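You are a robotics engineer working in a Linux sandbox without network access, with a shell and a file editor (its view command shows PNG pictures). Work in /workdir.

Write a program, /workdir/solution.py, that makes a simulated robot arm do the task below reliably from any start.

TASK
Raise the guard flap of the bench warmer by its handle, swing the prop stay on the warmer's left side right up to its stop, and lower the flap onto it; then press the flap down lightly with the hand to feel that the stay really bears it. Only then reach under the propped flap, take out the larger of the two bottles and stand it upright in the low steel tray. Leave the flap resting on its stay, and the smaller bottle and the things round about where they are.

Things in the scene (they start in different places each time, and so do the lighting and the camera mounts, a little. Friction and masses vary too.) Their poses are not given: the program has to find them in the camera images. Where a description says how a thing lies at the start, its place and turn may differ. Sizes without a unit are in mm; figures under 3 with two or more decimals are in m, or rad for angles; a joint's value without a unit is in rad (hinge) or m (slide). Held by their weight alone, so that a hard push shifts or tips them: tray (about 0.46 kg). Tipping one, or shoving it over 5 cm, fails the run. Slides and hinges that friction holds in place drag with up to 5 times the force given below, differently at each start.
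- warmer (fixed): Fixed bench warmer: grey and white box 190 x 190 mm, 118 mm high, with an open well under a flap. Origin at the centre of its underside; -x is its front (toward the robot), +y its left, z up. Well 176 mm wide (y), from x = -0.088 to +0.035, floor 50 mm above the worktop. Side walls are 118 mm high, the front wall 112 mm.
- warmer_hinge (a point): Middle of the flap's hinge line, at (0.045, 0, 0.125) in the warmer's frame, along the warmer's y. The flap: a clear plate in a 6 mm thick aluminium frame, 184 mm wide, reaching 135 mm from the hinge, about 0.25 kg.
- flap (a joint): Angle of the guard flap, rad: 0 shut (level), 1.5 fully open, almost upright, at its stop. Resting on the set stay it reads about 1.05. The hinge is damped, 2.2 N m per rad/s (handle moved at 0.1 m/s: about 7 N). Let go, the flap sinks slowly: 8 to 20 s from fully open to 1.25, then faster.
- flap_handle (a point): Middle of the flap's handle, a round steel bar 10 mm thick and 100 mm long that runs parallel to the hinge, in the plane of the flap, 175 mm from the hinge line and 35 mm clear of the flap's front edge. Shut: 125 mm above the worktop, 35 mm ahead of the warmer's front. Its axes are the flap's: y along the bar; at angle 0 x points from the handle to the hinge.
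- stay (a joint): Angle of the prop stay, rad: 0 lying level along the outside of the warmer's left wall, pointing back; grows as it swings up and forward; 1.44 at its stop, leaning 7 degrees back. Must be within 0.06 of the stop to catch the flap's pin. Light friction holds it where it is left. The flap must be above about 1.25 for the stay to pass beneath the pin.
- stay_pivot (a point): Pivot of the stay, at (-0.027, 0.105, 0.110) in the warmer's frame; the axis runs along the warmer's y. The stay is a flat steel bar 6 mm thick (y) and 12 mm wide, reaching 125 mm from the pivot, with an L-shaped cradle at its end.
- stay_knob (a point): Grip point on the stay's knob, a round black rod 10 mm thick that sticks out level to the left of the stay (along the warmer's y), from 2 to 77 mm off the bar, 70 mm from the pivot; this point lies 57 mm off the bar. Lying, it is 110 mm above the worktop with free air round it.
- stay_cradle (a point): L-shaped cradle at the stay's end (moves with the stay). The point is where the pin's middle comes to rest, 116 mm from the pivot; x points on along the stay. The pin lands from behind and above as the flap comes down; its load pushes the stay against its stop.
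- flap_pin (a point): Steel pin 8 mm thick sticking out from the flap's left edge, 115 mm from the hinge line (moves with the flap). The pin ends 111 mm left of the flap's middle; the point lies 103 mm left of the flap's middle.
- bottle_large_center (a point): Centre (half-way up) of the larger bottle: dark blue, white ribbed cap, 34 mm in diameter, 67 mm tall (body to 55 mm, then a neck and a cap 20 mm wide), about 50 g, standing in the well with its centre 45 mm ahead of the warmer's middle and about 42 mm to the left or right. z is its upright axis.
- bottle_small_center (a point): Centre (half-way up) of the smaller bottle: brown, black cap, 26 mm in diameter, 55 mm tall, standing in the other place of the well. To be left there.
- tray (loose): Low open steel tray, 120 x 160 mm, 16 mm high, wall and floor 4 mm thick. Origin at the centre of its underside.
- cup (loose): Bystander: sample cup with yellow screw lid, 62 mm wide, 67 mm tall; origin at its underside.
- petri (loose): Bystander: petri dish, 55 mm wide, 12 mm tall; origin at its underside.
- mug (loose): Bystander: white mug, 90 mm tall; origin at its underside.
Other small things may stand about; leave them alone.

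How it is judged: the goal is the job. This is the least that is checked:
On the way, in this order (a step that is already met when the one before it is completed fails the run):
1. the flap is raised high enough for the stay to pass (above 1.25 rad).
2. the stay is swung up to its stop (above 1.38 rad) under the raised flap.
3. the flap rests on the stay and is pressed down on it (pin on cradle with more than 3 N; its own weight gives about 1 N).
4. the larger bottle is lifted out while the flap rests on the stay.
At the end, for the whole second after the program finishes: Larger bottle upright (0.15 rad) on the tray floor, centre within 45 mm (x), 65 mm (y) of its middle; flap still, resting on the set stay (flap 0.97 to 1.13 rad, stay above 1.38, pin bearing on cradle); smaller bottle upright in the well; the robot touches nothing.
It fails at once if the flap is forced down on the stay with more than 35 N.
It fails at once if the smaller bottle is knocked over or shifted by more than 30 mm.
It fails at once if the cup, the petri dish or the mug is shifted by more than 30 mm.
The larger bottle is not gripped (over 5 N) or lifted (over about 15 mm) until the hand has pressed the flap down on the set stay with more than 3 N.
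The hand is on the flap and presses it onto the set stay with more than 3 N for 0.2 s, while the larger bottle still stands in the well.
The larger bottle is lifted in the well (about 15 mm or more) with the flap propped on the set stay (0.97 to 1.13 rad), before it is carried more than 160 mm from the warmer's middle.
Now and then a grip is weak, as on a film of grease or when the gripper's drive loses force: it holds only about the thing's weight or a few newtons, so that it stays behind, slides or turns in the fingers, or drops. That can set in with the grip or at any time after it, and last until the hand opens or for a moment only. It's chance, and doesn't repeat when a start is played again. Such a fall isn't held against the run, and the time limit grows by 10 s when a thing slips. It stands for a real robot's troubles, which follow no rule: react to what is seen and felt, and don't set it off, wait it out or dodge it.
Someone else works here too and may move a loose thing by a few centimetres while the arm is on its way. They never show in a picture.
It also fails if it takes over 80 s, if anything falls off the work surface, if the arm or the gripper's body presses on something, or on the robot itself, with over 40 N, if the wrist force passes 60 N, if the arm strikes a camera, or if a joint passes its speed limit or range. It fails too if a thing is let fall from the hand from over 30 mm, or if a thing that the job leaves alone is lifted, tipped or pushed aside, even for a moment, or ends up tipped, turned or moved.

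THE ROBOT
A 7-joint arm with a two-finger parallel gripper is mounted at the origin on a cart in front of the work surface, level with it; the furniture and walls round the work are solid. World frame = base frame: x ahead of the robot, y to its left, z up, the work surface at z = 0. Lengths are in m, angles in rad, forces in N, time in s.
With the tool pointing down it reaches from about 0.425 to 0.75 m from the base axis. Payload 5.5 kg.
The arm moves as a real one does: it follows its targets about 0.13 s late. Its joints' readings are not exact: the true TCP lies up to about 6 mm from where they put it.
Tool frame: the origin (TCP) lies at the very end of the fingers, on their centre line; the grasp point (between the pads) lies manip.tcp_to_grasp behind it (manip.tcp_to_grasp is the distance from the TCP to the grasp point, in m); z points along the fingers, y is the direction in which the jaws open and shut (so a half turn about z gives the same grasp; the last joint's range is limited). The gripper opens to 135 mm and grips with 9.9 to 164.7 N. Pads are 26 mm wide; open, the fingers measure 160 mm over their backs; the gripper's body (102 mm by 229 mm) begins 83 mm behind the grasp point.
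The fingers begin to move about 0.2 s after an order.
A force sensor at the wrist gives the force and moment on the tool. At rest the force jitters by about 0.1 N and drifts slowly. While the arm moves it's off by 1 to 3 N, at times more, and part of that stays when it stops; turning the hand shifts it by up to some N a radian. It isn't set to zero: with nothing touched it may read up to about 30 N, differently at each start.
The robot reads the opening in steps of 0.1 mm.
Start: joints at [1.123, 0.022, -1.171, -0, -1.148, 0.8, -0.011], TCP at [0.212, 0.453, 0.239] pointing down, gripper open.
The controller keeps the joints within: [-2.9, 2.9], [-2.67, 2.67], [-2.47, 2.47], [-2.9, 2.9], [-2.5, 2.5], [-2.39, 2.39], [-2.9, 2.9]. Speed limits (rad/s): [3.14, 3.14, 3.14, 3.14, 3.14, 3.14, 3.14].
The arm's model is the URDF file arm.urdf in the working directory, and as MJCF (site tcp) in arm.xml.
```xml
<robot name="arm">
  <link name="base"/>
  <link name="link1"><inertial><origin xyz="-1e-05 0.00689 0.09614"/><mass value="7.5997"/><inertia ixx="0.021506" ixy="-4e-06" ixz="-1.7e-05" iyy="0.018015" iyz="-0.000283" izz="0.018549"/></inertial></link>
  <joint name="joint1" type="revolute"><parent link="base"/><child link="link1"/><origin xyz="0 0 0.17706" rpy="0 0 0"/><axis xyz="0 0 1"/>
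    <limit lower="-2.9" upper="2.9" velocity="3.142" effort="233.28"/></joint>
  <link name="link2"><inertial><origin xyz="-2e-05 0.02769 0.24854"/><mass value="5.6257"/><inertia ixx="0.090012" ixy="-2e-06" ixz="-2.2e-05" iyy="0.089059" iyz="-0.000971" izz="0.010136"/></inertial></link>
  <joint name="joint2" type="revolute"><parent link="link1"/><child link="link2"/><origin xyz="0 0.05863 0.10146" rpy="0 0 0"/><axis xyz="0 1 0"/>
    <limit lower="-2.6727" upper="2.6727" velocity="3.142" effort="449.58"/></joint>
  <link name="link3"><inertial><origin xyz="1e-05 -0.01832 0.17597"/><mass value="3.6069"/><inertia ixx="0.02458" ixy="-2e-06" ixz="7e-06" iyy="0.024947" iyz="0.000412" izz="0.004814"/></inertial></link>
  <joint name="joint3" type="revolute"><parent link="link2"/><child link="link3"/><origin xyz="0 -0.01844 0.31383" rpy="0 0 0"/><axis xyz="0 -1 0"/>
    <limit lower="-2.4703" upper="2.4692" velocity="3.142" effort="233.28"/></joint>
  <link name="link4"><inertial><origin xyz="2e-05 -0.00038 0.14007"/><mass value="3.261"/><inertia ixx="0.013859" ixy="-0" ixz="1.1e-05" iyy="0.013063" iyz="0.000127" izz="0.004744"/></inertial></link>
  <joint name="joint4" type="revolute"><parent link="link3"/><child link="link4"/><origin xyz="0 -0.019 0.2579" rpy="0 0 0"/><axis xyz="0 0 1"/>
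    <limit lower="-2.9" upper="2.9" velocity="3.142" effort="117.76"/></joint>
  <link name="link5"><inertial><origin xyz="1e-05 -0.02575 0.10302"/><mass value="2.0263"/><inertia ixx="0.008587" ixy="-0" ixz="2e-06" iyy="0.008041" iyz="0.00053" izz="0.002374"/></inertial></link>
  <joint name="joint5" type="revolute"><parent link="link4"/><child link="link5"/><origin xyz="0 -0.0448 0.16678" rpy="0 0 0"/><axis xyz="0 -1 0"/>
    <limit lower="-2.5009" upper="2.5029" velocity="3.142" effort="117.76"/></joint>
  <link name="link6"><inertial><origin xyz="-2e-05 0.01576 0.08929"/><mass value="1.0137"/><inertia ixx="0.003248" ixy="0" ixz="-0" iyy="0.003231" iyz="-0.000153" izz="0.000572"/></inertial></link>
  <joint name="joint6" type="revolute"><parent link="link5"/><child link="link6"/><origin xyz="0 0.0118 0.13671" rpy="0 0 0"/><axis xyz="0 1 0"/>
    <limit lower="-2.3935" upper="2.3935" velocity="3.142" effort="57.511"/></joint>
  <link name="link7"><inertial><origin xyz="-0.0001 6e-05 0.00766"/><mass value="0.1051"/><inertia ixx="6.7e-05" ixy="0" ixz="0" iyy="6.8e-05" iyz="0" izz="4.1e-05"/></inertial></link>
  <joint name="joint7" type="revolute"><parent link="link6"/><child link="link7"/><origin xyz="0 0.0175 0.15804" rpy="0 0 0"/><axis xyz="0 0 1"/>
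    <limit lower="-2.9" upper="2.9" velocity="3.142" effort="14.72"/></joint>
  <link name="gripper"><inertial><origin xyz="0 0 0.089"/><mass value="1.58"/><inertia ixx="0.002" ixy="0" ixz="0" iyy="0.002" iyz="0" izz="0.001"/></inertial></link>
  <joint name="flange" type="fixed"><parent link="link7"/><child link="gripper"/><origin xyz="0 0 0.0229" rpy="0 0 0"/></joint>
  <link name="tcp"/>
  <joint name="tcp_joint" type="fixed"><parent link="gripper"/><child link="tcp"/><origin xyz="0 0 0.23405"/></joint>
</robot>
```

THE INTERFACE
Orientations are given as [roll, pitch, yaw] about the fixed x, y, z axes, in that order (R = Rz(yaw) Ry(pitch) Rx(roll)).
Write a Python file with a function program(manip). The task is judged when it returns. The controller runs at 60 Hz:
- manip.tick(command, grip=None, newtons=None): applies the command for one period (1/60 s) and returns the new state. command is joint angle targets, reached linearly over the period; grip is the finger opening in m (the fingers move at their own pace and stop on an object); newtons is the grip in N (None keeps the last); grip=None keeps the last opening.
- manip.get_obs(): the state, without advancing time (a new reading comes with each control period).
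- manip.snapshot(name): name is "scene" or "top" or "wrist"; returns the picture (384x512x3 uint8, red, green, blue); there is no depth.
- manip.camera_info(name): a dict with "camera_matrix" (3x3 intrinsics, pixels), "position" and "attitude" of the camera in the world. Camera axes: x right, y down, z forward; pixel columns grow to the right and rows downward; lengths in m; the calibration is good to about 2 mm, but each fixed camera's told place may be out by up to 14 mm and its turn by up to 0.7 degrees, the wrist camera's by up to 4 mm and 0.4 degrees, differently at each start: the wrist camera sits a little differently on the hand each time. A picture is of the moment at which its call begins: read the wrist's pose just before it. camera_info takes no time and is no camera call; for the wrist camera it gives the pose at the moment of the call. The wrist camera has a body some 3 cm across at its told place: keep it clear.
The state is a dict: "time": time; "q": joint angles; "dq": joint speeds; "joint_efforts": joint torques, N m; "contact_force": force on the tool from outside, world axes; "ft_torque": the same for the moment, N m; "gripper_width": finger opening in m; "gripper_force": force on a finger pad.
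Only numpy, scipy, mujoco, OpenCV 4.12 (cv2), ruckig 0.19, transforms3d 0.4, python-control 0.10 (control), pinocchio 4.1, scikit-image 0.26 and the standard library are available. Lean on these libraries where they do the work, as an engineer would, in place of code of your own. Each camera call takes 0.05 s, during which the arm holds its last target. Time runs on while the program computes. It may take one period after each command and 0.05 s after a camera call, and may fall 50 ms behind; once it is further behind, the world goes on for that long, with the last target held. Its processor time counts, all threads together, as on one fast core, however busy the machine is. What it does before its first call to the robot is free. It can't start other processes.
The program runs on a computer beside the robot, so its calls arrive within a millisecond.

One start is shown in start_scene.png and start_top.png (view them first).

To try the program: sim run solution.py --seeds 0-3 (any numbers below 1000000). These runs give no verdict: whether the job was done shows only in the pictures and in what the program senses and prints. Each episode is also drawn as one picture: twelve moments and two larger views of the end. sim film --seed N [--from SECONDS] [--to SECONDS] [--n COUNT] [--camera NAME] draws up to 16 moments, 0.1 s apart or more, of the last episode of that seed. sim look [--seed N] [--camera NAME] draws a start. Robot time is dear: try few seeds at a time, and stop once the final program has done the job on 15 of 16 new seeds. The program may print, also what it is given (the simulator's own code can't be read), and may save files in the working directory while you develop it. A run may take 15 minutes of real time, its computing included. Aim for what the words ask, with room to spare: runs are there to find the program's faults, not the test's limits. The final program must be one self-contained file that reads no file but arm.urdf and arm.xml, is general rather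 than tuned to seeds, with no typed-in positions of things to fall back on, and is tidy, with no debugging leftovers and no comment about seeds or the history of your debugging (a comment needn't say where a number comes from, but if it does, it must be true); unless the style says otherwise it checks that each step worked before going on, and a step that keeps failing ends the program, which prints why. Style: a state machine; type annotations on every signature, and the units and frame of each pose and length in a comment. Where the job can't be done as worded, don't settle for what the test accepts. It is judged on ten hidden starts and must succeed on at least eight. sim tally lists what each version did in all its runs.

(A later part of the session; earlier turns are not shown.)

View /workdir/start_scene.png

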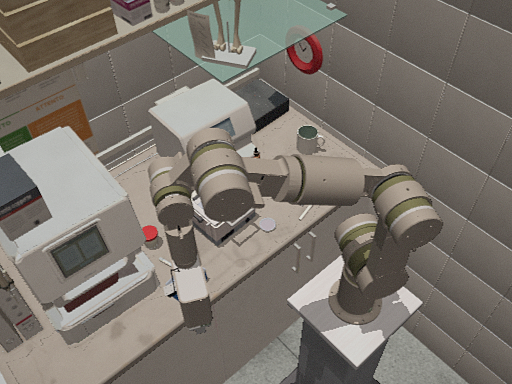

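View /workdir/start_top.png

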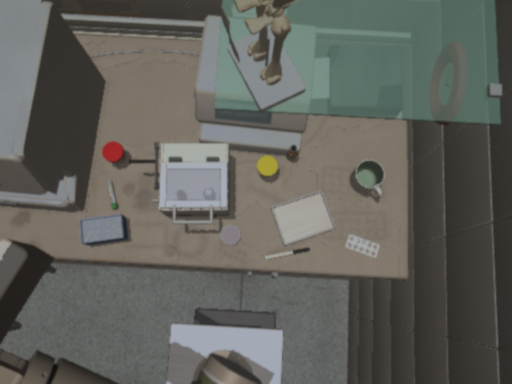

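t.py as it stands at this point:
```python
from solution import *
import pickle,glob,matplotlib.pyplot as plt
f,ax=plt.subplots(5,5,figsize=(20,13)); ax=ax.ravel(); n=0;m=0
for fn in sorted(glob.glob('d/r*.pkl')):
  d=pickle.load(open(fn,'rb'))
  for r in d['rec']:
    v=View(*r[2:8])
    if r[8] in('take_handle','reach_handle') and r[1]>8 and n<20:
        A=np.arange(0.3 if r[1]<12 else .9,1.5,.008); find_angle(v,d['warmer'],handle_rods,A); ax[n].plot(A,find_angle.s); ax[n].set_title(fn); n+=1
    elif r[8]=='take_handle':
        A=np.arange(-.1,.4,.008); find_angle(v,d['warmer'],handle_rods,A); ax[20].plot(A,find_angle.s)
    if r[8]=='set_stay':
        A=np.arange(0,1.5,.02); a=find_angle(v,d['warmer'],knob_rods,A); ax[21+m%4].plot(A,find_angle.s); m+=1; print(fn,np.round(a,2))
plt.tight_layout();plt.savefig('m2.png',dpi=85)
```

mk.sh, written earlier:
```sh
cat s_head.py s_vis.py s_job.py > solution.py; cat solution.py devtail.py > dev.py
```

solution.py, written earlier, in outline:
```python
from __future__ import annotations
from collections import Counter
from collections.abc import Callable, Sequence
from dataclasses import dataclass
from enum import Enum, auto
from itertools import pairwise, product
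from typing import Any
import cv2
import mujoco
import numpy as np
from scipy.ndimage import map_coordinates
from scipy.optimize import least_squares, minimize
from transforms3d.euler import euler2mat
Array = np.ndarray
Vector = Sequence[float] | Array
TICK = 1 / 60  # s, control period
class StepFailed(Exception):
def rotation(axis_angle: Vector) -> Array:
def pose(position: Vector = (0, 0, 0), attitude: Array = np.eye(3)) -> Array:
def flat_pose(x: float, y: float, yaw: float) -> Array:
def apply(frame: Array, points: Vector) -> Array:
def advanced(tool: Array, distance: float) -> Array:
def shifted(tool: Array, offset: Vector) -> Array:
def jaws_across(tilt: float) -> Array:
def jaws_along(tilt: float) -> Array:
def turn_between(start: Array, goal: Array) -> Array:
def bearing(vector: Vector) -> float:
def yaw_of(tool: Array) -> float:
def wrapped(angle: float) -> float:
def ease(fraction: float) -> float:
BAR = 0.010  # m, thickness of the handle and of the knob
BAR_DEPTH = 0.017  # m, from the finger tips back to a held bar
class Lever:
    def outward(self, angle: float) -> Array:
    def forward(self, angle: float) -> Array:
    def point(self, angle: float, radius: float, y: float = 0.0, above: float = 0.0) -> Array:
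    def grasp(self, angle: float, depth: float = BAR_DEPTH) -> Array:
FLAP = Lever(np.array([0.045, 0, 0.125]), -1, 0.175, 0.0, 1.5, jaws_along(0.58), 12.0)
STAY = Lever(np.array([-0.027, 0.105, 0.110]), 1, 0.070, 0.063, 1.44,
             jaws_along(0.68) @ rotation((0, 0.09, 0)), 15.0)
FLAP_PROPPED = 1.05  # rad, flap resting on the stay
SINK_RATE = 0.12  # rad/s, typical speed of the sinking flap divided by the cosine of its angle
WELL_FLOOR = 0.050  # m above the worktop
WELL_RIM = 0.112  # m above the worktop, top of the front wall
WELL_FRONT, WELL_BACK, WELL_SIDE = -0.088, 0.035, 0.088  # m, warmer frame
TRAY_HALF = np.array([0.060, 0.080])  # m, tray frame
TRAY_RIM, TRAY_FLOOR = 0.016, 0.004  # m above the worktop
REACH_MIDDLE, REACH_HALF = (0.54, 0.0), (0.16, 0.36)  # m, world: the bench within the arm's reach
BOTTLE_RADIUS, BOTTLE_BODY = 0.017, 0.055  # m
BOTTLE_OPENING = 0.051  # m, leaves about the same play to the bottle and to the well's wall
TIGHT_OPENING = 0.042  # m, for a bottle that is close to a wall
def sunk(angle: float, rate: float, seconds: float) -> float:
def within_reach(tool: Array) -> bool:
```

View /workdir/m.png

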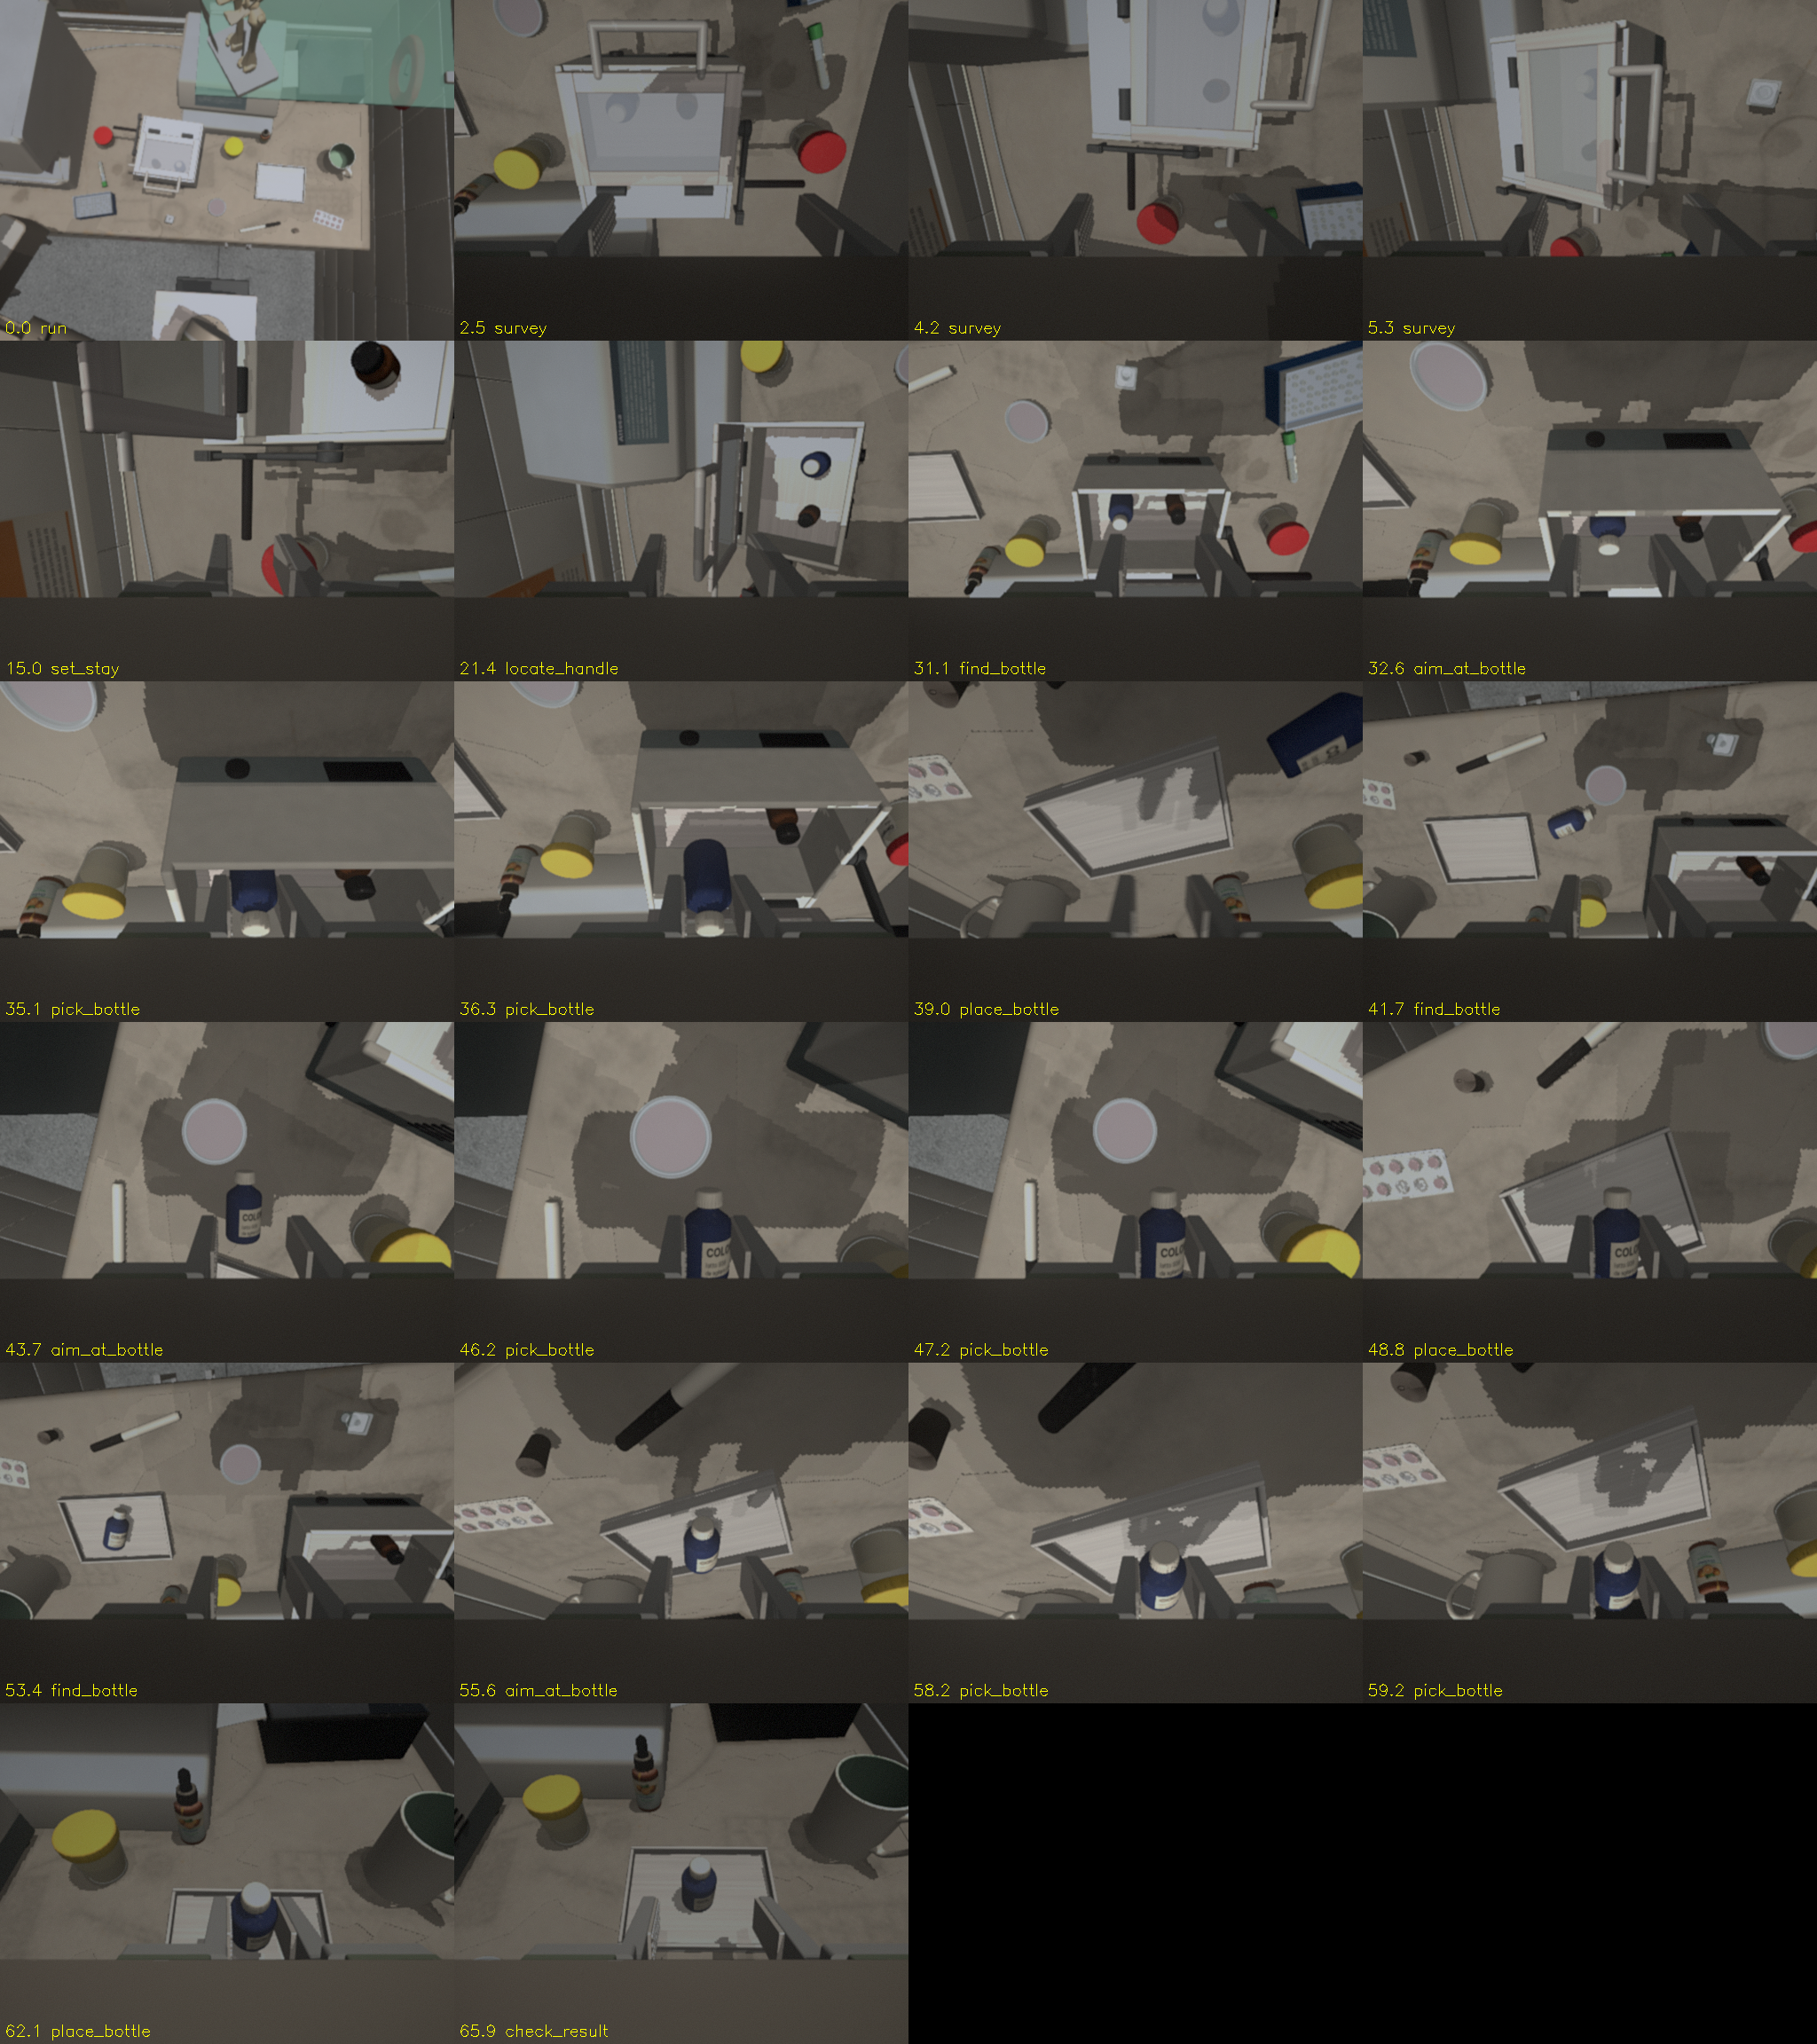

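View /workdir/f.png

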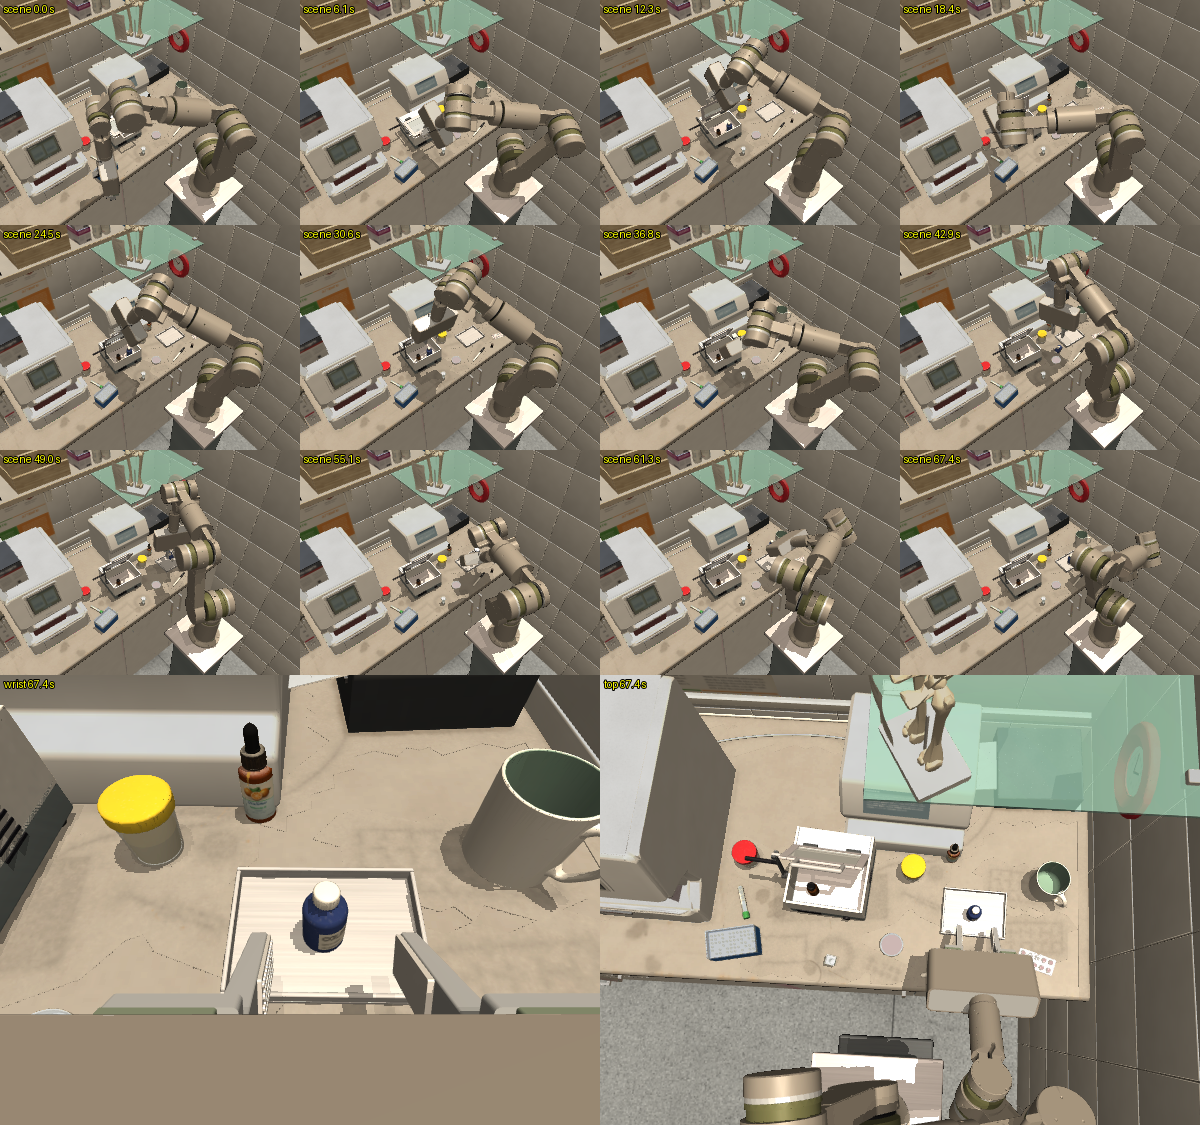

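```bash
cd /workdir; cat > t.py <<'E'
from solution import *
import pickle,glob,io,contextlib
np.set_printoptions(precision=3,suppress=True,linewidth=170); k=Kinematics()
for fn in sorted(glob.glob('d/r*.pkl')):
    d=pickle.load(open(fn,'rb')); V=[View(*r[2:8]) for r in d['rec']]; tags=[r[8] for r in d['rec']]; A=0;b=0;n=0
    for v in V[1:]:
        s=v.smooth; m=((s[...,0]>2.2*s[...,1])&(s[...,0]>50)&(s[...,0]>2.2*s[...,2])&(s[...,1]<1.25*s[...,2]+4)).astype(np.uint8); N,L,st,c=cv2.connectedComponentsWithStats(m)
        if N<2: continue
        i=1+st[1:,4].argmax()
        if st[i,4]<900 or (cv2.dilate((L==i).astype(np.uint8),np.ones((5,5)))*(1-v.clear)).any() or st[i,4]<.7*st[i,2]*st[i,3]: continue
        r=v.camera[:3,:3]@np.linalg.solve(v.matrix,(*c[i],1)); r/=np.linalg.norm(r); P=np.eye(3)-np.outer(r,r); A=A+P;b=b+P@v.camera[:3,3];n+=1
    out=f'{fn} red {np.linalg.solve(A,b) if n>2 else None}'
    B=Bench(d['warmer'],d['tray'])
    if 'place_bottle' in tags and 'aim_at_bottle' in tags:
        v=V[tags.index('place_bottle')]; out+=' tray %.2f'%find_plan(v,TRAY_PLAN,TRAY_RIM,d['tray'],(.08,.08),d['tray'][2]+np.arange(-.5,.51,.05))[1]
        v=V[tags.index('find_bottle')]; out+=' none %.2f'%find_plan(v,TRAY_PLAN,TRAY_RIM,(.38,.15),(.04,.08),np.arange(-.5,.51,.05))[1]
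        i=tags.index('pick_bottle'); v=V[i]
        class Ar: width=.033; tool=k.tool(v.q+d['je'])
        j=Job.__new__(Job); j.arm=Ar; j.bench=B; res=[]
        with contextlib.redirect_stdout(io.StringIO()):
            bot=B.find_bottle(V[i-2],False)
            for dz in (0,.008,.014):
                j.held=np.linalg.inv(Ar.tool)@shifted(bot,(0,0,.014+dz)); j.held[1,3]=0; res.append(j.measure_slip(v))
        out+=f' slip {np.array(res)}'
    print(out)
c=pickle.load(open('d/survey2.pkl','rb'))[0][0][2]; outs=[]
for s in range(100,171):
    im=cv2.imread(f'd/t{s}.png')[...,::-1].copy()
    v=View(im,c['camera_matrix'],pose(c['position'],euler2mat(*c['attitude'])),np.ones((384,512),np.uint8),None,0)
    a,sa=find_plan(v,WARMER_PLAN,.122,REACH_MIDDLE,REACH_HALF,np.arange(-.8,.81,.04),.003)
    P=v.pixels(apply(flat_pose(*a),[(x,y,.12) for x,y in ((-.14,-.1),(.1,-.1),(.1,.2),(-.14,.2))])); cv2.fillConvexPoly(v.clear,P.astype(np.int32),0)
    b,sb=find_plan(v,TRAY_PLAN,.016,REACH_MIDDLE,REACH_HALF,np.arange(-1.6,1.6,.08),.003)
    cv2.fillConvexPoly(v.clear,v.pixels(apply(flat_pose(*b),[(x,y,.016) for x,y in ((-.07,-.09),(.07,-.09),(.07,.09),(-.07,.09))])).astype(np.int32),0)
    b2,s2=find_plan(v,TRAY_PLAN,.016,REACH_MIDDLE,REACH_HALF,np.arange(-1.6,1.6,.08),.003)
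    outs.append(np.r_[s,a,sa,b,sb,b2,s2])
o=np.array(outs);print(o.min(0),o.max(0)); print(o[np.argsort(o[:,8]-o[:,12])[:6]])
E
python t.py
```

```text
d/r01780.pkl red [0.623 0.36  0.063] tray 0.60 none 0.37 slip [0. 0. 0.]
d/r01795.pkl red None tray 0.59 none 0.41 slip [0.    0.013 0.008]
d/r09560.pkl red [0.621 0.358 0.067] tray 0.72 none 0.30 slip [0.    0.006 0.017]
d/r10091.pkl red [0.621 0.358 0.067] tray 0.70 none 0.30 slip [0.    0.006 0.012]
d/r12965.pkl red None
d/r21699.pkl red [0.623 0.358 0.062] tray 0.68 none 0.42 slip [0.    0.007 0.008]
d/r22221.pkl red None tray 0.70 none 0.35 slip [0.    0.006 0.   ]
d/r24105.pkl red None tray 0.66 none 0.46 slip [0.    0.02  0.012]
d/r42954.pkl red None tray 0.66 none 0.34 slip [0.    0.006 0.   ]
d/r55365.pkl red None
d/r55524.pkl red [0.615 0.35  0.065]
d/r59605.pkl red None tray 0.55 none 0.38 slip [0. 0. 0.]
d/r62010.pkl red [0.623 0.359 0.061] tray 0.68 none 0.36 slip [0.    0.016 0.016]
d/r65044.pkl red [0.632 0.363 0.057]
d/r80827.pkl red None tray 0.57 none 0.39 slip [0.    0.005 0.006]
d/r84386.pkl red None tray 0.64 none 0.34 slip [0.    0.022 0.   ]
d/r90066.pkl red None tray 0.64 none 0.39 slip [0.    0.004 0.005]
d/r94225.pkl red None tray 0.55 none 0.26 slip [0.    0.01  0.007]
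[100.      0.535   0.103  -0.28    0.516   0.432  -0.288  -0.48    0.411   0.381  -0.225  -1.6     0.367] [170.      0.616   0.21    0.16    0.752   0.615  -0.036   0.4     0.757   0.698   0.36    1.52    0.523]
[[121.      0.548   0.155   0.12    0.704   0.615  -0.036   0.08    0.411   0.531  -0.225  -0.08    0.382]
 [118.      0.582   0.188  -0.16    0.735   0.48   -0.219   0.      0.501   0.581   0.016   1.44    0.469]
 [115.      0.582   0.146   0.04    0.637   0.461  -0.285   0.24    0.544   0.597  -0.041  -0.08    0.467]
 [139.      0.564   0.105  -0.2     0.695   0.455  -0.234  -0.08    0.522   0.648  -0.105  -0.16    0.439]
 [165.      0.587   0.16    0.12    0.721   0.499  -0.211  -0.32    0.529   0.697  -0.034  -0.08    0.438]
 [105.      0.582   0.174   0.      0.725   0.516  -0.198   0.      0.594   0.381   0.226  -0.08    0.501]]
```

```bash
cd /workdir && cat mk.sh && wc -l s_*.py && cat s_head.py s_vis.py
```

```bash
cd /workdir && cat s_bot.py
```

```bash
cd /workdir && head -c 29000 s_job.py
```

```bash
cd /workdir && tail -c +29001 s_job.py; cat devtail.py; cat t.py; cat inject.py
```

```text
cat s_head.py s_vis.py s_bot.py s_job.py > solution.py; cat solution.py devtail.py > dev.py
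  196 s_bot.py
  314 s_head.py
  586 s_job.py
  294 s_vis.py
 1390 total
"""Prop the bench warmer's flap on its stay, then move the larger bottle into the tray.

Lengths are in m, angles in rad, forces in N and times in s throughout. Frames:
  world   the robot's base: x ahead, y left, z up, the worktop at z = 0
  warmer  origin under the warmer's middle: x to its back, y to its left, z up
  tool    origin at the finger tips: z along the fingers, y along the jaws, camera on +x
A pose is a 4x4 matrix.
"""
from __future__ import annotations

from collections import Counter
from collections.abc import Callable, Sequence
from dataclasses import dataclass
from enum import Enum, auto
from itertools import pairwise, product
from typing import Any

import cv2
import mujoco
import numpy as np
from scipy.ndimage import map_coordinates
from scipy.optimize import least_squares, minimize
from transforms3d.euler import euler2mat

Array = np.ndarray
Vector = Sequence[float] | Array

TICK = 1 / 60  # s, control period


class StepFailed(Exception):
    """A step did not work; the message says why."""


# ------------------------------------------------------------------ geometry

def rotation(axis_angle: Vector) -> Array:
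    """Rotation matrix of a rotation vector (rad)."""
    return cv2.Rodrigues(np.array(axis_angle, float))[0]


def pose(position: Vector = (0, 0, 0), attitude: Array = np.eye(3)) -> Array:
    """Pose from a position (m) and a rotation matrix, both in the parent frame."""
    result = np.eye(4)
    result[:3, :3], result[:3, 3] = attitude, position
    return result


def flat_pose(x: float, y: float, yaw: float) -> Array:
    """World pose of a frame that stands on the worktop at (x, y) m, turned by yaw rad."""
    return pose((x, y, 0), rotation((0, 0, yaw)))


def apply(frame: Array, points: Vector) -> Array:
    """Points (m) given in `frame`, expressed in its parent frame."""
    return np.asarray(points) @ frame[:3, :3].T + frame[:3, 3]


def advanced(tool: Array, distance: float) -> Array:
    """The tool pose moved `distance` m along its fingers."""
    return tool @ pose((0, 0, distance))


def shifted(tool: Array, offset: Vector) -> Array:
    """The pose moved by `offset` (m, in its parent frame)."""
    return pose(offset) @ tool


def jaws_across(tilt: float) -> Array:
    """Tool attitude: fingers `tilt` rad ahead of straight down, jaws along y, camera below."""
    return rotation((0, np.pi - tilt, 0))


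def jaws_along(tilt: float) -> Array:
    """Tool attitude: as jaws_across, but jaws in the xz plane and the camera on the right."""
    return jaws_across(tilt) @ rotation((0, 0, -np.pi / 2))


def turn_between(start: Array, goal: Array) -> Array:
    """Rotation vector (rad, parent frame) of the shortest turn from one pose to another."""
    return cv2.Rodrigues(goal[:3, :3] @ start[:3, :3].T)[0].ravel()


def bearing(vector: Vector) -> float:
    """Direction (rad) of a vector seen from above."""
    return float(np.arctan2(vector[1], vector[0]))


def yaw_of(tool: Array) -> float:
    """Direction (rad) that the hand faces, away from its camera, when its jaws are level."""
    return bearing(tool[:, 1]) - np.pi / 2


def wrapped(angle: float) -> float:
    """The same angle within -pi..pi."""
    return (angle + np.pi) % (2 * np.pi) - np.pi


def ease(fraction: float) -> float:
    """Minimum-jerk progress from 0 to 1."""
    s = min(max(fraction, 0.0), 1.0)
    return s ** 3 * (10 - 15 * s + 6 * s * s)


# ------------------------------------------------------------------ the things

BAR = 0.010  # m, thickness of the handle and of the knob
BAR_DEPTH = 0.017  # m, from the finger tips back to a held bar


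@dataclass(frozen=True)
class Lever:
    """A part that turns about the warmer's y axis and is held by a round bar along that axis."""

    pivot: Array  # m, warmer frame
    heading: int  # sign of the x direction in which it points at angle 0
    radius: float  # m, from the pivot to the bar
    grip_y: float  # m, from the pivot along the bar to where it is held
    stop: float  # rad, upper end of its travel
    attitude: Array  # tool attitude that holds it, warmer frame
    newtons: float  # N, grip force

    def outward(self, angle: float) -> Array:
        """Unit vector from the pivot to the bar, warmer frame."""
        return np.array([self.heading * np.cos(angle), 0, np.sin(angle)])

    def forward(self, angle: float) -> Array:
        """Unit vector along which the bar moves as the angle grows, warmer frame."""
        return self.outward(angle + np.pi / 2)

    def point(self, angle: float, radius: float, y: float = 0.0, above: float = 0.0) -> Array:
        """A point fixed to the part (m, warmer frame); `above` is m off the part's plane."""
        return self.pivot + radius * self.outward(angle) + above * self.forward(angle) + (0, y, 0)

    def grasp(self, angle: float, depth: float = BAR_DEPTH) -> Array:
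        """Tool pose (warmer frame) with the bar between the pads, `depth` m from their tips."""
        return advanced(pose(self.point(angle, self.radius, self.grip_y), self.attitude), depth)


FLAP = Lever(np.array([0.045, 0, 0.125]), -1, 0.175, 0.0, 1.5, jaws_along(0.58), 12.0)
# The hand leans a little outward on the knob, so that its body clears the flap's pin.
STAY = Lever(np.array([-0.027, 0.105, 0.110]), 1, 0.070, 0.063, 1.44,
             jaws_along(0.68) @ rotation((0, 0.09, 0)), 15.0)
FLAP_PROPPED = 1.05  # rad, flap resting on the stay
SINK_RATE = 0.12  # rad/s, typical speed of the sinking flap divided by the cosine of its angle

WELL_FLOOR = 0.050  # m above the worktop
WELL_RIM = 0.112  # m above the worktop, top of the front wall
WELL_FRONT, WELL_BACK, WELL_SIDE = -0.088, 0.035, 0.088  # m, warmer frame
TRAY_HALF = np.array([0.060, 0.080])  # m, tray frame
TRAY_RIM, TRAY_FLOOR = 0.016, 0.004  # m above the worktop
REACH_MIDDLE, REACH_HALF = (0.54, 0.0), (0.16, 0.36)  # m, world: the bench within the arm's reach
BOTTLE_RADIUS, BOTTLE_BODY = 0.017, 0.055  # m
BOTTLE_OPENING = 0.051  # m, leaves about the same play to the bottle and to the well's wall
TIGHT_OPENING = 0.042  # m, for a bottle that is close to a wall


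def sunk(angle: float, rate: float, seconds: float) -> float:
    """The flap's angle (rad) `seconds` s after it was let go at `angle`, at sink rate `rate`."""
    return float(np.arctan(np.sinh(np.arcsinh(np.tan(angle)) - rate * seconds)))


# ------------------------------------------------------------------ the arm

def within_reach(tool: Array) -> bool:
    """Whether a world pose keeps joint 6, 0.415 m behind the tips, clear of the robot's column."""
    return bool(0.19 < np.hypot(*advanced(tool, -0.415)[:2, 3]) < 0.70)


class Kinematics:
    """The arm's model. Joint angles here are true angles, not readings."""

    # The spare freedom is used to bend joint 5 along with joint 3: POSTURE @ q is held.
    POSTURE = np.array([0, 0, -0.7, 0, 1, 0, 0])

    def __init__(self) -> None:
        self.model = mujoco.MjModel.from_xml_path("arm.xml")
        self.data = mujoco.MjData(self.model)
        self.site = self.model.site("tcp").id

    def tool(self, q: Array) -> Array:
        """World pose of the tool."""
        self.data.qpos[:] = q
        mujoco.mj_kinematics(self.model, self.data)
        return pose(self.data.site_xpos[self.site], self.data.site_xmat[self.site].reshape(3, 3))

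    def solve(self, goal: Array, q: Array) -> Array:
        """Joint angles near q that put the tool at the world pose `goal`."""
        jacobian = np.vstack([np.zeros((6, 7)), self.POSTURE])
        for _ in range(2):
            now = self.tool(q)
            mujoco.mj_comPos(self.model, self.data)
            mujoco.mj_jacSite(self.model, self.data, jacobian[:3], jacobian[3:6], self.site)
            q = q + np.linalg.solve(jacobian, np.r_[(goal - now)[:3, 3], turn_between(now, goal), 0])
        return q


class Arm:
    """Tool motions, the gripper and the wrist force, all in the world frame."""

    JOINT_RANGE = np.array([2.9, 2.67, 2.47, 2.9, 2.5, 2.39, 2.9]) - 0.02  # rad
    JOINT_SPEED = 2.6  # rad/s, never exceeded
    JOINT_PACE = 1.4  # rad/s, mean speed of the busiest joint on a long move
    BUMP = 14.0  # N, a free move stops at this force

    def __init__(self, manip: Any, kinematics: Kinematics) -> None:
        self.manip, self.kinematics = manip, kinematics
        self.state = manip.get_obs()
        self.command = np.array(self.state["q"])  # rad, as the joints read
        self.joint_error = np.zeros(7)  # rad, true angle minus reading
        self.force_zero = np.array(self.state["contact_force"])  # N, world axes
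        self.force = np.zeros(3)  # N, world axes, smoothed, from outside on the tool
        self.opening, self.newtons = float(self.state["gripper_width"]), 20.0  # m, N

    @property
    def target(self) -> Array:
        """World pose to which the tool was last sent."""
        return self.kinematics.tool(self.command + self.joint_error)

    @property
    def tool(self) -> Array:
        """World pose of the tool as measured."""
        return self.kinematics.tool(self.state["q"] + self.joint_error)

    @property
    def width(self) -> float:
        """Measured finger opening, m."""
        return float(self.state["gripper_width"])

    def fingers(self, opening: float, newtons: float = 20.0) -> None:
        """Order a finger opening (m); the fingers follow during the next ticks."""
        self.opening, self.newtons = opening, newtons

    def tick(self, goal: Array | None = None) -> None:
        """One control period toward the world pose `goal`, or holding still."""
        if goal is not None:
            q = self.kinematics.solve(goal, self.command + self.joint_error) - self.joint_error
            step = np.clip(q, -self.JOINT_RANGE, self.JOINT_RANGE) - self.command
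            self.command = self.command + step / max(1, np.abs(step).max() / (self.JOINT_SPEED * TICK))
        self.state = self.manip.tick(self.command, grip=self.opening, newtons=self.newtons)
        self.force += 0.4 * (self.state["contact_force"] - self.force_zero - self.force)

    def wait(self, seconds: float) -> None:
        for _ in range(round(seconds / TICK)):
            self.tick()

    def settle(self) -> None:
        """Wait until the joints have caught up with their targets."""
        for _ in range(40):
            self.tick()
            self.watch_for_bump()
            if np.abs(self.state["dq"]).max() < 0.015:
                return

    def tare(self) -> None:
        """Take the present wrist force as zero."""
        self.force_zero = self.force_zero + self.force
        self.force = np.zeros(3)

    def plan_leg(self, start: Array, goal: Array, q: Array) -> tuple[Array, list[Array]]:
        """The turn (rad, world) and the joint path between two world poses, begun at q.

        Near a half turn it may go the long way round, to keep the last joint in range.
        """
        turn = turn_between(start, goal)
        angle = np.linalg.norm(turn)
        for way in [turn, turn * (1 - 2 * np.pi / angle)] if angle > 1.8 else [turn]:
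            path = [q]
            for fraction in np.linspace(0, 1, 9)[1:]:
                position = start[:3, 3] + fraction * (goal - start)[:3, 3]
                path.append(self.kinematics.solve(pose(position, rotation(fraction * way) @ start[:3, :3]), path[-1]))
            if np.all(np.abs(path) < self.JOINT_RANGE):
                return way, path
        raise StepFailed("the move would leave a joint's range")

    def move(self, *goals: Array, speed: float = 0.3, overlap: float = 0.35,
             watch: Callable[[], None] | None = None) -> None:
        """Move through world poses on straight legs, each begun before the last one ends.

        `speed` (m/s) is the mean speed of a long leg. `watch` is called after every tick.
        """
        start = last = self.target
        q = self.command + self.joint_error
        legs, end, span = [], 0.0, 0.0
        for goal in goals:
            offset = (goal - last)[:3, 3]
            turn, path = self.plan_leg(last, goal, q)
            q, sweep = path[-1], (len(path) - 1) * np.abs(np.diff(path, axis=0)).max()
            duration = 0.35 + max(np.linalg.norm(offset) / speed, sweep / self.JOINT_PACE)
            begin = end - overlap * min(span, duration)
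            legs.append((begin, duration, offset, turn))
            last, end, span = goal, begin + duration, duration
        for time in np.arange(TICK, end + TICK, TICK):
            position, attitude = start[:3, 3], start[:3, :3]
            for begin, duration, offset, turn in legs:
                progress = ease((time - begin) / duration)
                position = position + progress * offset
                attitude = rotation(progress * turn) @ attitude
            self.tick(pose(position, attitude))
            self.watch_for_bump()
            if watch is not None:
                watch()

    def watch_for_bump(self) -> None:
        """If the hand has run into something, give way by 5 mm and fail the step."""
        if np.linalg.norm(self.force) < self.BUMP:
            return
        away = shifted(self.tool, 0.005 * self.force / np.linalg.norm(self.force))
        for _ in range(4):
            self.tick(away)
        self.wait(0.4)
        raise StepFailed("the hand bumped into something")


# ------------------------------------------------------------------ vision

@dataclass
class View:
    """A picture, with what is needed to relate it to the world."""

    image: Array  # RGB
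    matrix: Array  # intrinsics, pixels
    camera: Array  # world pose of the camera
    clear: Array  # 1 where the hand does not hide the scene
    q: Array  # rad, joint readings
    width: float  # m, finger opening

    def __post_init__(self) -> None:
        self.smooth = cv2.GaussianBlur(self.image.astype(np.float32), (0, 0), 0.6)
        self.grey = cv2.cvtColor(self.smooth, cv2.COLOR_RGB2GRAY)

    def pixels(self, points: Vector) -> Array:
        """Where world points (m) appear."""
        return project(self.matrix, self.camera, points)

    def shows(self, pixels: Array) -> Array:
        """Which of the pixels lie in the picture and clear of the hand."""
        return map_coordinates(self.clear, pixels.T[::-1], order=0) > 0

    def frames(self, points: Array) -> bool:
        """Whether all the world points (m) lie within the picture's borders."""
        pixels = self.pixels(points)
        return bool(np.all((pixels >= 0) & (pixels < self.grey.shape[::-1])))


@dataclass(frozen=True)
class Rod:
    """A straight edge (radius 0) or a round bar with its two outlines; m, in a part's frame."""

    start: Vector
    end: Vector
    radius: float = 0.0
    dark: bool = False  # darker than whatever is behind it


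def project(matrix: Array, camera: Array, points: Vector) -> Array:
    """Pixels of points (m) given in the same frame as the camera's pose."""
    rays = (np.asarray(points) - camera[:3, 3]) @ camera[:3, :3] @ matrix.T
    return rays[..., :2] / rays[..., 2:]


class Edges:
    """Sample points along the outlines of some rods."""

    def __init__(self, rods: Sequence[Rod], spacing: float = 0.006) -> None:
        rows = []
        for rod in rods:
            span = np.subtract(rod.end, rod.start)
            length = np.linalg.norm(span)
            along = np.linspace(0, 1, max(3, round(length / spacing)))[:, None]
            for side in (-1, 1) if rod.radius else (1,):
                shared = np.r_[span / length, side * rod.radius, side * rod.dark]
                rows.append(np.hstack([rod.start + along * span, np.tile(shared, (len(along), 1))]))
        table = np.vstack(rows)
        self.firsts = np.cumsum([0] + [len(row) for row in rows[:-1]])  # where each outline begins
        self.points, self.axes = table[:, :3], table[:, 3:6]
        self.radii, self.polarity = table[:, 6:7], table[:, 7]

    def seen_from(self, matrix: Array, camera: Array) -> tuple[Array, Array]:
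        """Pixels and image normals of the outline, for a camera pose in the rods' frame."""
        sideways = np.cross(self.axes, self.points - camera[:3, 3])
        points = self.points + self.radii * sideways / np.linalg.norm(sideways, axis=1, keepdims=True)
        pixels = project(matrix, camera, points)
        along = project(matrix, camera, points + 0.001 * self.axes) - pixels
        along /= np.linalg.norm(along, axis=1, keepdims=True)
        return pixels, along[:, ::-1] * (1, -1)

    def contrast(self, view: View, pixels: Array, normals: Array, steps: Array) -> Array:
        """Change of grey across the outline, at `steps` pixels along each normal."""
        along = normals[:, ::-1] * (-1, 1)
        spots = (pixels[:, None, None] + steps[:, None, None] * normals[:, None, None]
                 + np.array([[-1.5], [0], [1.5]]) * along[:, None, None])
        half = 0.5 * normals[:, None, None]
        ahead, behind = (map_coordinates(view.grey, np.moveaxis(p, -1, 0)[::-1], order=1, mode="nearest")
                         for p in (spots + half, spots - half))
        change = (ahead - behind).mean(axis=2)
        polarity = self.polarity[:, None]
        return np.where(polarity == 0, np.abs(change), np.maximum(change * polarity, 0))

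    def match(self, view: View, pixels: Array, normals: Array, reach: float) -> tuple[Array, Array]:
        """The image edge within `reach` pixels of each outline point, and a weight in 0..1."""
        steps = np.arange(-reach - 0.5, reach + 0.6, 0.5)
        contrast = self.contrast(view, pixels, normals, steps)
        before, middle, after = contrast[:, :-2], contrast[:, 1:-1], contrast[:, 2:]
        merit = ((middle >= before) & (middle > after)) * np.sqrt(middle)
        merit = merit * np.exp(-0.5 * (steps[1:-1] / reach) ** 2)
        best = np.arange(len(pixels)), merit.argmax(axis=1)
        bend = np.minimum(before[best] - 2 * middle[best] + after[best], -1e-6)
        distance = steps[1:-1][best[1]] + 0.25 * np.clip((before[best] - after[best]) / bend, -1, 1)
        weight = np.clip((middle[best] - 1.5) / 5, 0, 1) * (merit[best] > 0)
        return pixels + distance[:, None] * normals, weight


def finger_rods(width: float) -> list[Rod]:
    """Outline of the fingers as the wrist camera sees them (tool frame)."""
    rods = []
    for side in (-1, 1):
        for (x0, y0, z0), (x1, y1, z1) in (
                ((0.0127, 0.0035, -0.0016), (0.0127, 0.0090, -0.0016)),
                ((0.0127, 0.0117, -0.0040), (0.0127, 0.0137, -0.0450)),
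                ((-0.0110, 0.0006, -0.0010), (0.0080, 0.0006, -0.0010)),
                ((-0.0130, 0.0006, -0.0040), (-0.0130, 0.0006, -0.0300))):
            rods.append(Rod((x0, side * (width / 2 + y0), z0), (x1, side * (width / 2 + y1), z1)))
    return rods


def handle_rods(angle: float) -> list[Rod]:
    """The flap's handle with its legs and its two ends (warmer frame)."""
    rods = []
    for side in (-1, 1):
        rods += [Rod(FLAP.point(angle, FLAP.radius, side * 0.004), FLAP.point(angle, FLAP.radius, side * 0.04), BAR / 2),
                 Rod(FLAP.point(angle, 0.145, side * 0.05), FLAP.point(angle, 0.167, side * 0.05), BAR / 2),
                 Rod(FLAP.point(angle, FLAP.radius, side * 0.055, -0.002), FLAP.point(angle, FLAP.radius, side * 0.055, 0.002))]
    return rods


def plate_rods(angle: float) -> list[Rod]:
    """The flap's pin and the upper rim of its window (warmer frame)."""
    def at(radius: float, y: float) -> Array:
        return FLAP.point(angle, radius, y, 0.003)

    return [Rod(FLAP.point(angle, 0.115, 0.098), FLAP.point(angle, 0.115, 0.109), 0.004),
            *(Rod(at(0.030, y), at(0.112, y)) for y in (-0.0747, 0.0747)),
            *(Rod(at(radius, -0.07), at(radius, 0.07)) for radius in (0.0255, 0.1152))]


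def knob_rods(angle: float) -> list[Rod]:
    """The stay's knob and its free end (warmer frame)."""
    def at(outward: float, y: float) -> Array:
        return STAY.point(angle, STAY.radius + outward, y)

    return [Rod(at(0, 0.012), at(0, 0.073), BAR / 2, dark=True), Rod(at(-0.002, 0.077), at(0.002, 0.077))]


def housing_rods() -> list[Rod]:
    """The top of the housing behind the hinge, and the hinge's barrels (warmer frame)."""
    rods = [Rod((0.095, -0.085, 0.118), (0.095, 0.085, 0.118))]
    for side in (-1, 1):
        rods += [Rod((0.046, side * 0.095, 0.118), (0.090, side * 0.095, 0.118)),
                 Rod((0.045, side * 0.039, 0.130), (0.045, side * 0.067, 0.130), 0.006, True)]
        rods += [Rod((0.042, side * y, 0.130), (0.048, side * y, 0.130)) for y in (0.0343, 0.0696)]
    return rods


# Outlines from above, as rectangles (x0, y0, x1, y1) in m in each thing's own frame.
WARMER_PLAN = ((-0.095, -0.094, 0.092, 0.094), (-0.071, -0.075, 0.019, 0.075),
               (-0.135, -0.055, -0.125, 0.055), (0.039, 0.035, 0.051, 0.070),
               (0.039, -0.070, 0.051, -0.035))
TRAY_PLAN = ((*-TRAY_HALF, *TRAY_HALF), (*(0.004 - TRAY_HALF), *(TRAY_HALF - 0.004)))


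def find_plan(view: View, plan: Sequence[Vector], height: float, centre: Vector, reach: Vector,
              yaws: Array, cell: float = 0.002) -> tuple[Array, float]:
    """Search the level plane at `height` m for an outline, turned by one of `yaws` rad.

    It lies within `reach` (m, world x and y) of `centre`. Returns its world (x, y, yaw)
    and the share of the outline that is backed by edges.
    """
    margin = int(np.abs(plan).max() / cell) + 2
    stencils = np.zeros((2, 2 * margin + 1, 2 * margin + 1), np.float32)
    for x0, y0, x1, y1 in np.round(np.array(plan) / cell).astype(int) + margin:
        stencils[0, y0:y1 + 1, (x0, x1)] = stencils[1, (y0, y1), x0:x1 + 1] = 1
    stencils /= stencils.sum()
    half = int(np.hypot(*reach) / cell) + margin
    cells = np.arange(margin - half, half - margin + 1) * cell
    shade = np.log(view.smooth + 10)
    to_pixels = view.matrix @ np.linalg.inv(view.camera)[:3]
    best = (-np.inf, np.zeros(3))
    for yaw in yaws:
        grid = flat_pose(centre[0], centre[1], yaw) @ np.array(
            [[cell, 0, -half * cell], [0, cell, -half * cell], [0, 0, height], [0, 0, 1]])
        flat, clear = (cv2.warpPerspective(layer, to_pixels @ grid, (2 * half + 1,) * 2,
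                                           flags=cv2.INTER_LINEAR | cv2.WARP_INVERSE_MAP)
                       for layer in (shade, view.clear))
        across = []
        for order, window in (((1, 0), (1, 5)), ((0, 1), (5, 1))):
            slope = np.abs(cv2.blur(cv2.Sobel(flat, -1, *order, scale=0.125), window))
            across.append(cv2.transform(slope, np.full((1, 3), 1 / 3)))
        score = 0
        for axis in (0, 1):
            excess = np.maximum(across[axis] - across[1 - axis], 0) * clear
            score = score + cv2.matchTemplate(excess / (excess + 0.02), stencils[axis], cv2.TM_CCORR)
        cos, sin = np.cos(yaw) * cells, np.sin(yaw) * cells
        allowed = (np.abs(cos - sin[:, None]) < reach[0]) & (np.abs(sin + cos[:, None]) < reach[1])
        _, value, _, (column, row) = cv2.minMaxLoc(score, allowed.astype(np.uint8))
        if value > best[0]:
            best = (value, np.r_[(grid @ (column + margin, row + margin, 1))[:2], yaw])
    return best[1], best[0]


def find_angle(view: View, warmer: Array, rods: Callable[[float], list[Rod]],
               angles: Array, expected: float) -> tuple[float, float]:
    """The angle (rad) at which a lever's outlines all fit the picture best, and how well (0..1).

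    Between fits that are about as good, it takes the one nearer the `expected` angle.
    """
    camera = np.linalg.inv(warmer) @ view.camera
    scores = []
    for angle in angles:
        edges = Edges(rods(angle))
        pixels, normals = edges.seen_from(view.matrix, camera)
        contrast = edges.contrast(view, pixels, normals, np.array([-0.8, 0.0, 0.8])).max(axis=1)
        fit = np.where(view.shows(pixels), contrast / (contrast + 5), 0.35)
        each = [part.mean() for part in np.split(fit, edges.firsts[1:])]
        scores.append(np.exp(np.log(np.maximum(each, 0.03)).mean()))
    best = np.argmax(scores * (2 + np.exp(-0.5 * ((angles - expected) / 0.12) ** 2)))
    return float(angles[best]), float(scores[best])


class Eyes:
    """The cameras, and the calibration of the wrist camera and of the joints."""

    # Spread of the unknowns: warmer x, y (m) and yaw, stay, flap (rad), the camera's
    # shift (m) and turn (rad) on the hand, and the seven joint errors (rad).
    SPREAD = np.r_[0.02, 0.02, 0.1, 0.3, 0.02, [0.002] * 3, [0.005] * 3, [0.002] * 7]

    def __init__(self, arm: Arm) -> None:
        self.arm = arm
        tool = arm.kinematics.tool(arm.manip.get_obs()["q"])
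        self.told_mount = np.linalg.inv(tool) @ self.told("wrist")[1]  # tool frame
        self.mount = self.told_mount  # tool frame, calibrated

    def told(self, name: str) -> tuple[Array, Array]:
        """A camera's intrinsics and its world pose as the robot reports them."""
        info = self.arm.manip.camera_info(name)
        return np.array(info["camera_matrix"]), pose(info["position"], euler2mat(*info["attitude"]))

    def look(self, name: str = "wrist") -> View:
        state = self.arm.manip.get_obs()
        matrix, camera = self.told(name)
        image = self.arm.manip.snapshot(name)
        q, width = np.array(state["q"]), float(state["gripper_width"])
        clear = np.zeros(image.shape[:2], np.uint8)
        clear[3:-3, 3:-3] = 1
        if name == "wrist":
            camera = self.arm.kinematics.tool(q + self.arm.joint_error) @ self.mount
            clear[268:] = 0  # the gripper's body
            for side in (-1, 1):
                corners = [(x, side * (width / 2 + y), z) for x in (-0.016, 0.016)
                           for y, z in ((-0.003, 0.003), (0.014, 0.003), (-0.003, -0.09), (0.024, -0.09))]
                hull = cv2.convexHull(project(matrix, self.mount, corners).astype(np.int32))
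                cv2.fillConvexPoly(clear, hull, 0)
        return View(image, matrix, camera, clear, q, width)

    def mount_of(self, unknowns: Array) -> Array:
        """Pose of the wrist camera in the tool frame."""
        return shifted(self.told_mount, unknowns[5:8]) @ pose(attitude=rotation(unknowns[8:11]))

    def calibrate(self, views: Sequence[View], guess: Array, stay: float) -> tuple[Array, float, float]:
        """Fit the warmer, the camera's mount and the joint errors to wrist views of the shut warmer.

        `guess` is the warmer's world (x, y, yaw). Returns the warmer's world pose, the stay's
        angle (rad) and the share of the outline that lies within a pixel of an image edge.
        """
        fingers = [Edges(finger_rods(view.width), 0.003) for view in views]
        shapes: dict[tuple[float, float], Edges] = {}

        def outlines(x: Array) -> list[tuple[Edges, View, Array, Array]]:
            if (x[3], x[4]) not in shapes:
                shapes[x[3], x[4]] = Edges(housing_rods() + knob_rods(x[3]) + handle_rods(x[4]) + plate_rods(x[4]))
            shape, mount = shapes[x[3], x[4]], self.mount_of(x)
            from_world = np.linalg.inv(flat_pose(*x[:3]))
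            parts = []
            for view, hand in zip(views, fingers):
                camera = from_world @ self.arm.kinematics.tool(view.q + x[11:]) @ mount
                parts += [(shape, view, *shape.seen_from(view.matrix, camera)),
                          (hand, view, *hand.seen_from(view.matrix, mount))]
            return parts

        def misses(x: Array) -> Array:
            return ((np.vstack([part[2] for part in outlines(x)]) - found) * normals).sum(axis=1)

        x = prior = np.r_[guess, stay, np.zeros(14)]
        for reach in (9.0, 6.0, 4.0, 3.0, 2.0, 2.0):
            matches = []
            for edges, view, pixels, across in outlines(x):
                hit, weight = edges.match(view, pixels, across, reach)
                shown = np.ones(len(hit), bool) if edges in fingers else view.shows(pixels)
                matches.append((hit, across, weight * shown, shown))
            found, normals, weights, shown = map(np.concatenate, zip(*matches))
            robust = weights / np.sqrt(1 + (3 * misses(x) / reach) ** 2)
            x = least_squares(lambda z: np.r_[robust * misses(z), 2 * (z - prior) / self.SPREAD],
                              x, x_scale=self.SPREAD, method="trf", max_nfev=2).x
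        self.mount, self.arm.joint_error = self.mount_of(x), x[11:]
        support = np.mean(((np.abs(misses(x)) < 1) & (weights > 0))[shown])
        return flat_pose(*x[:3]), float(x[3]), float(support)
```

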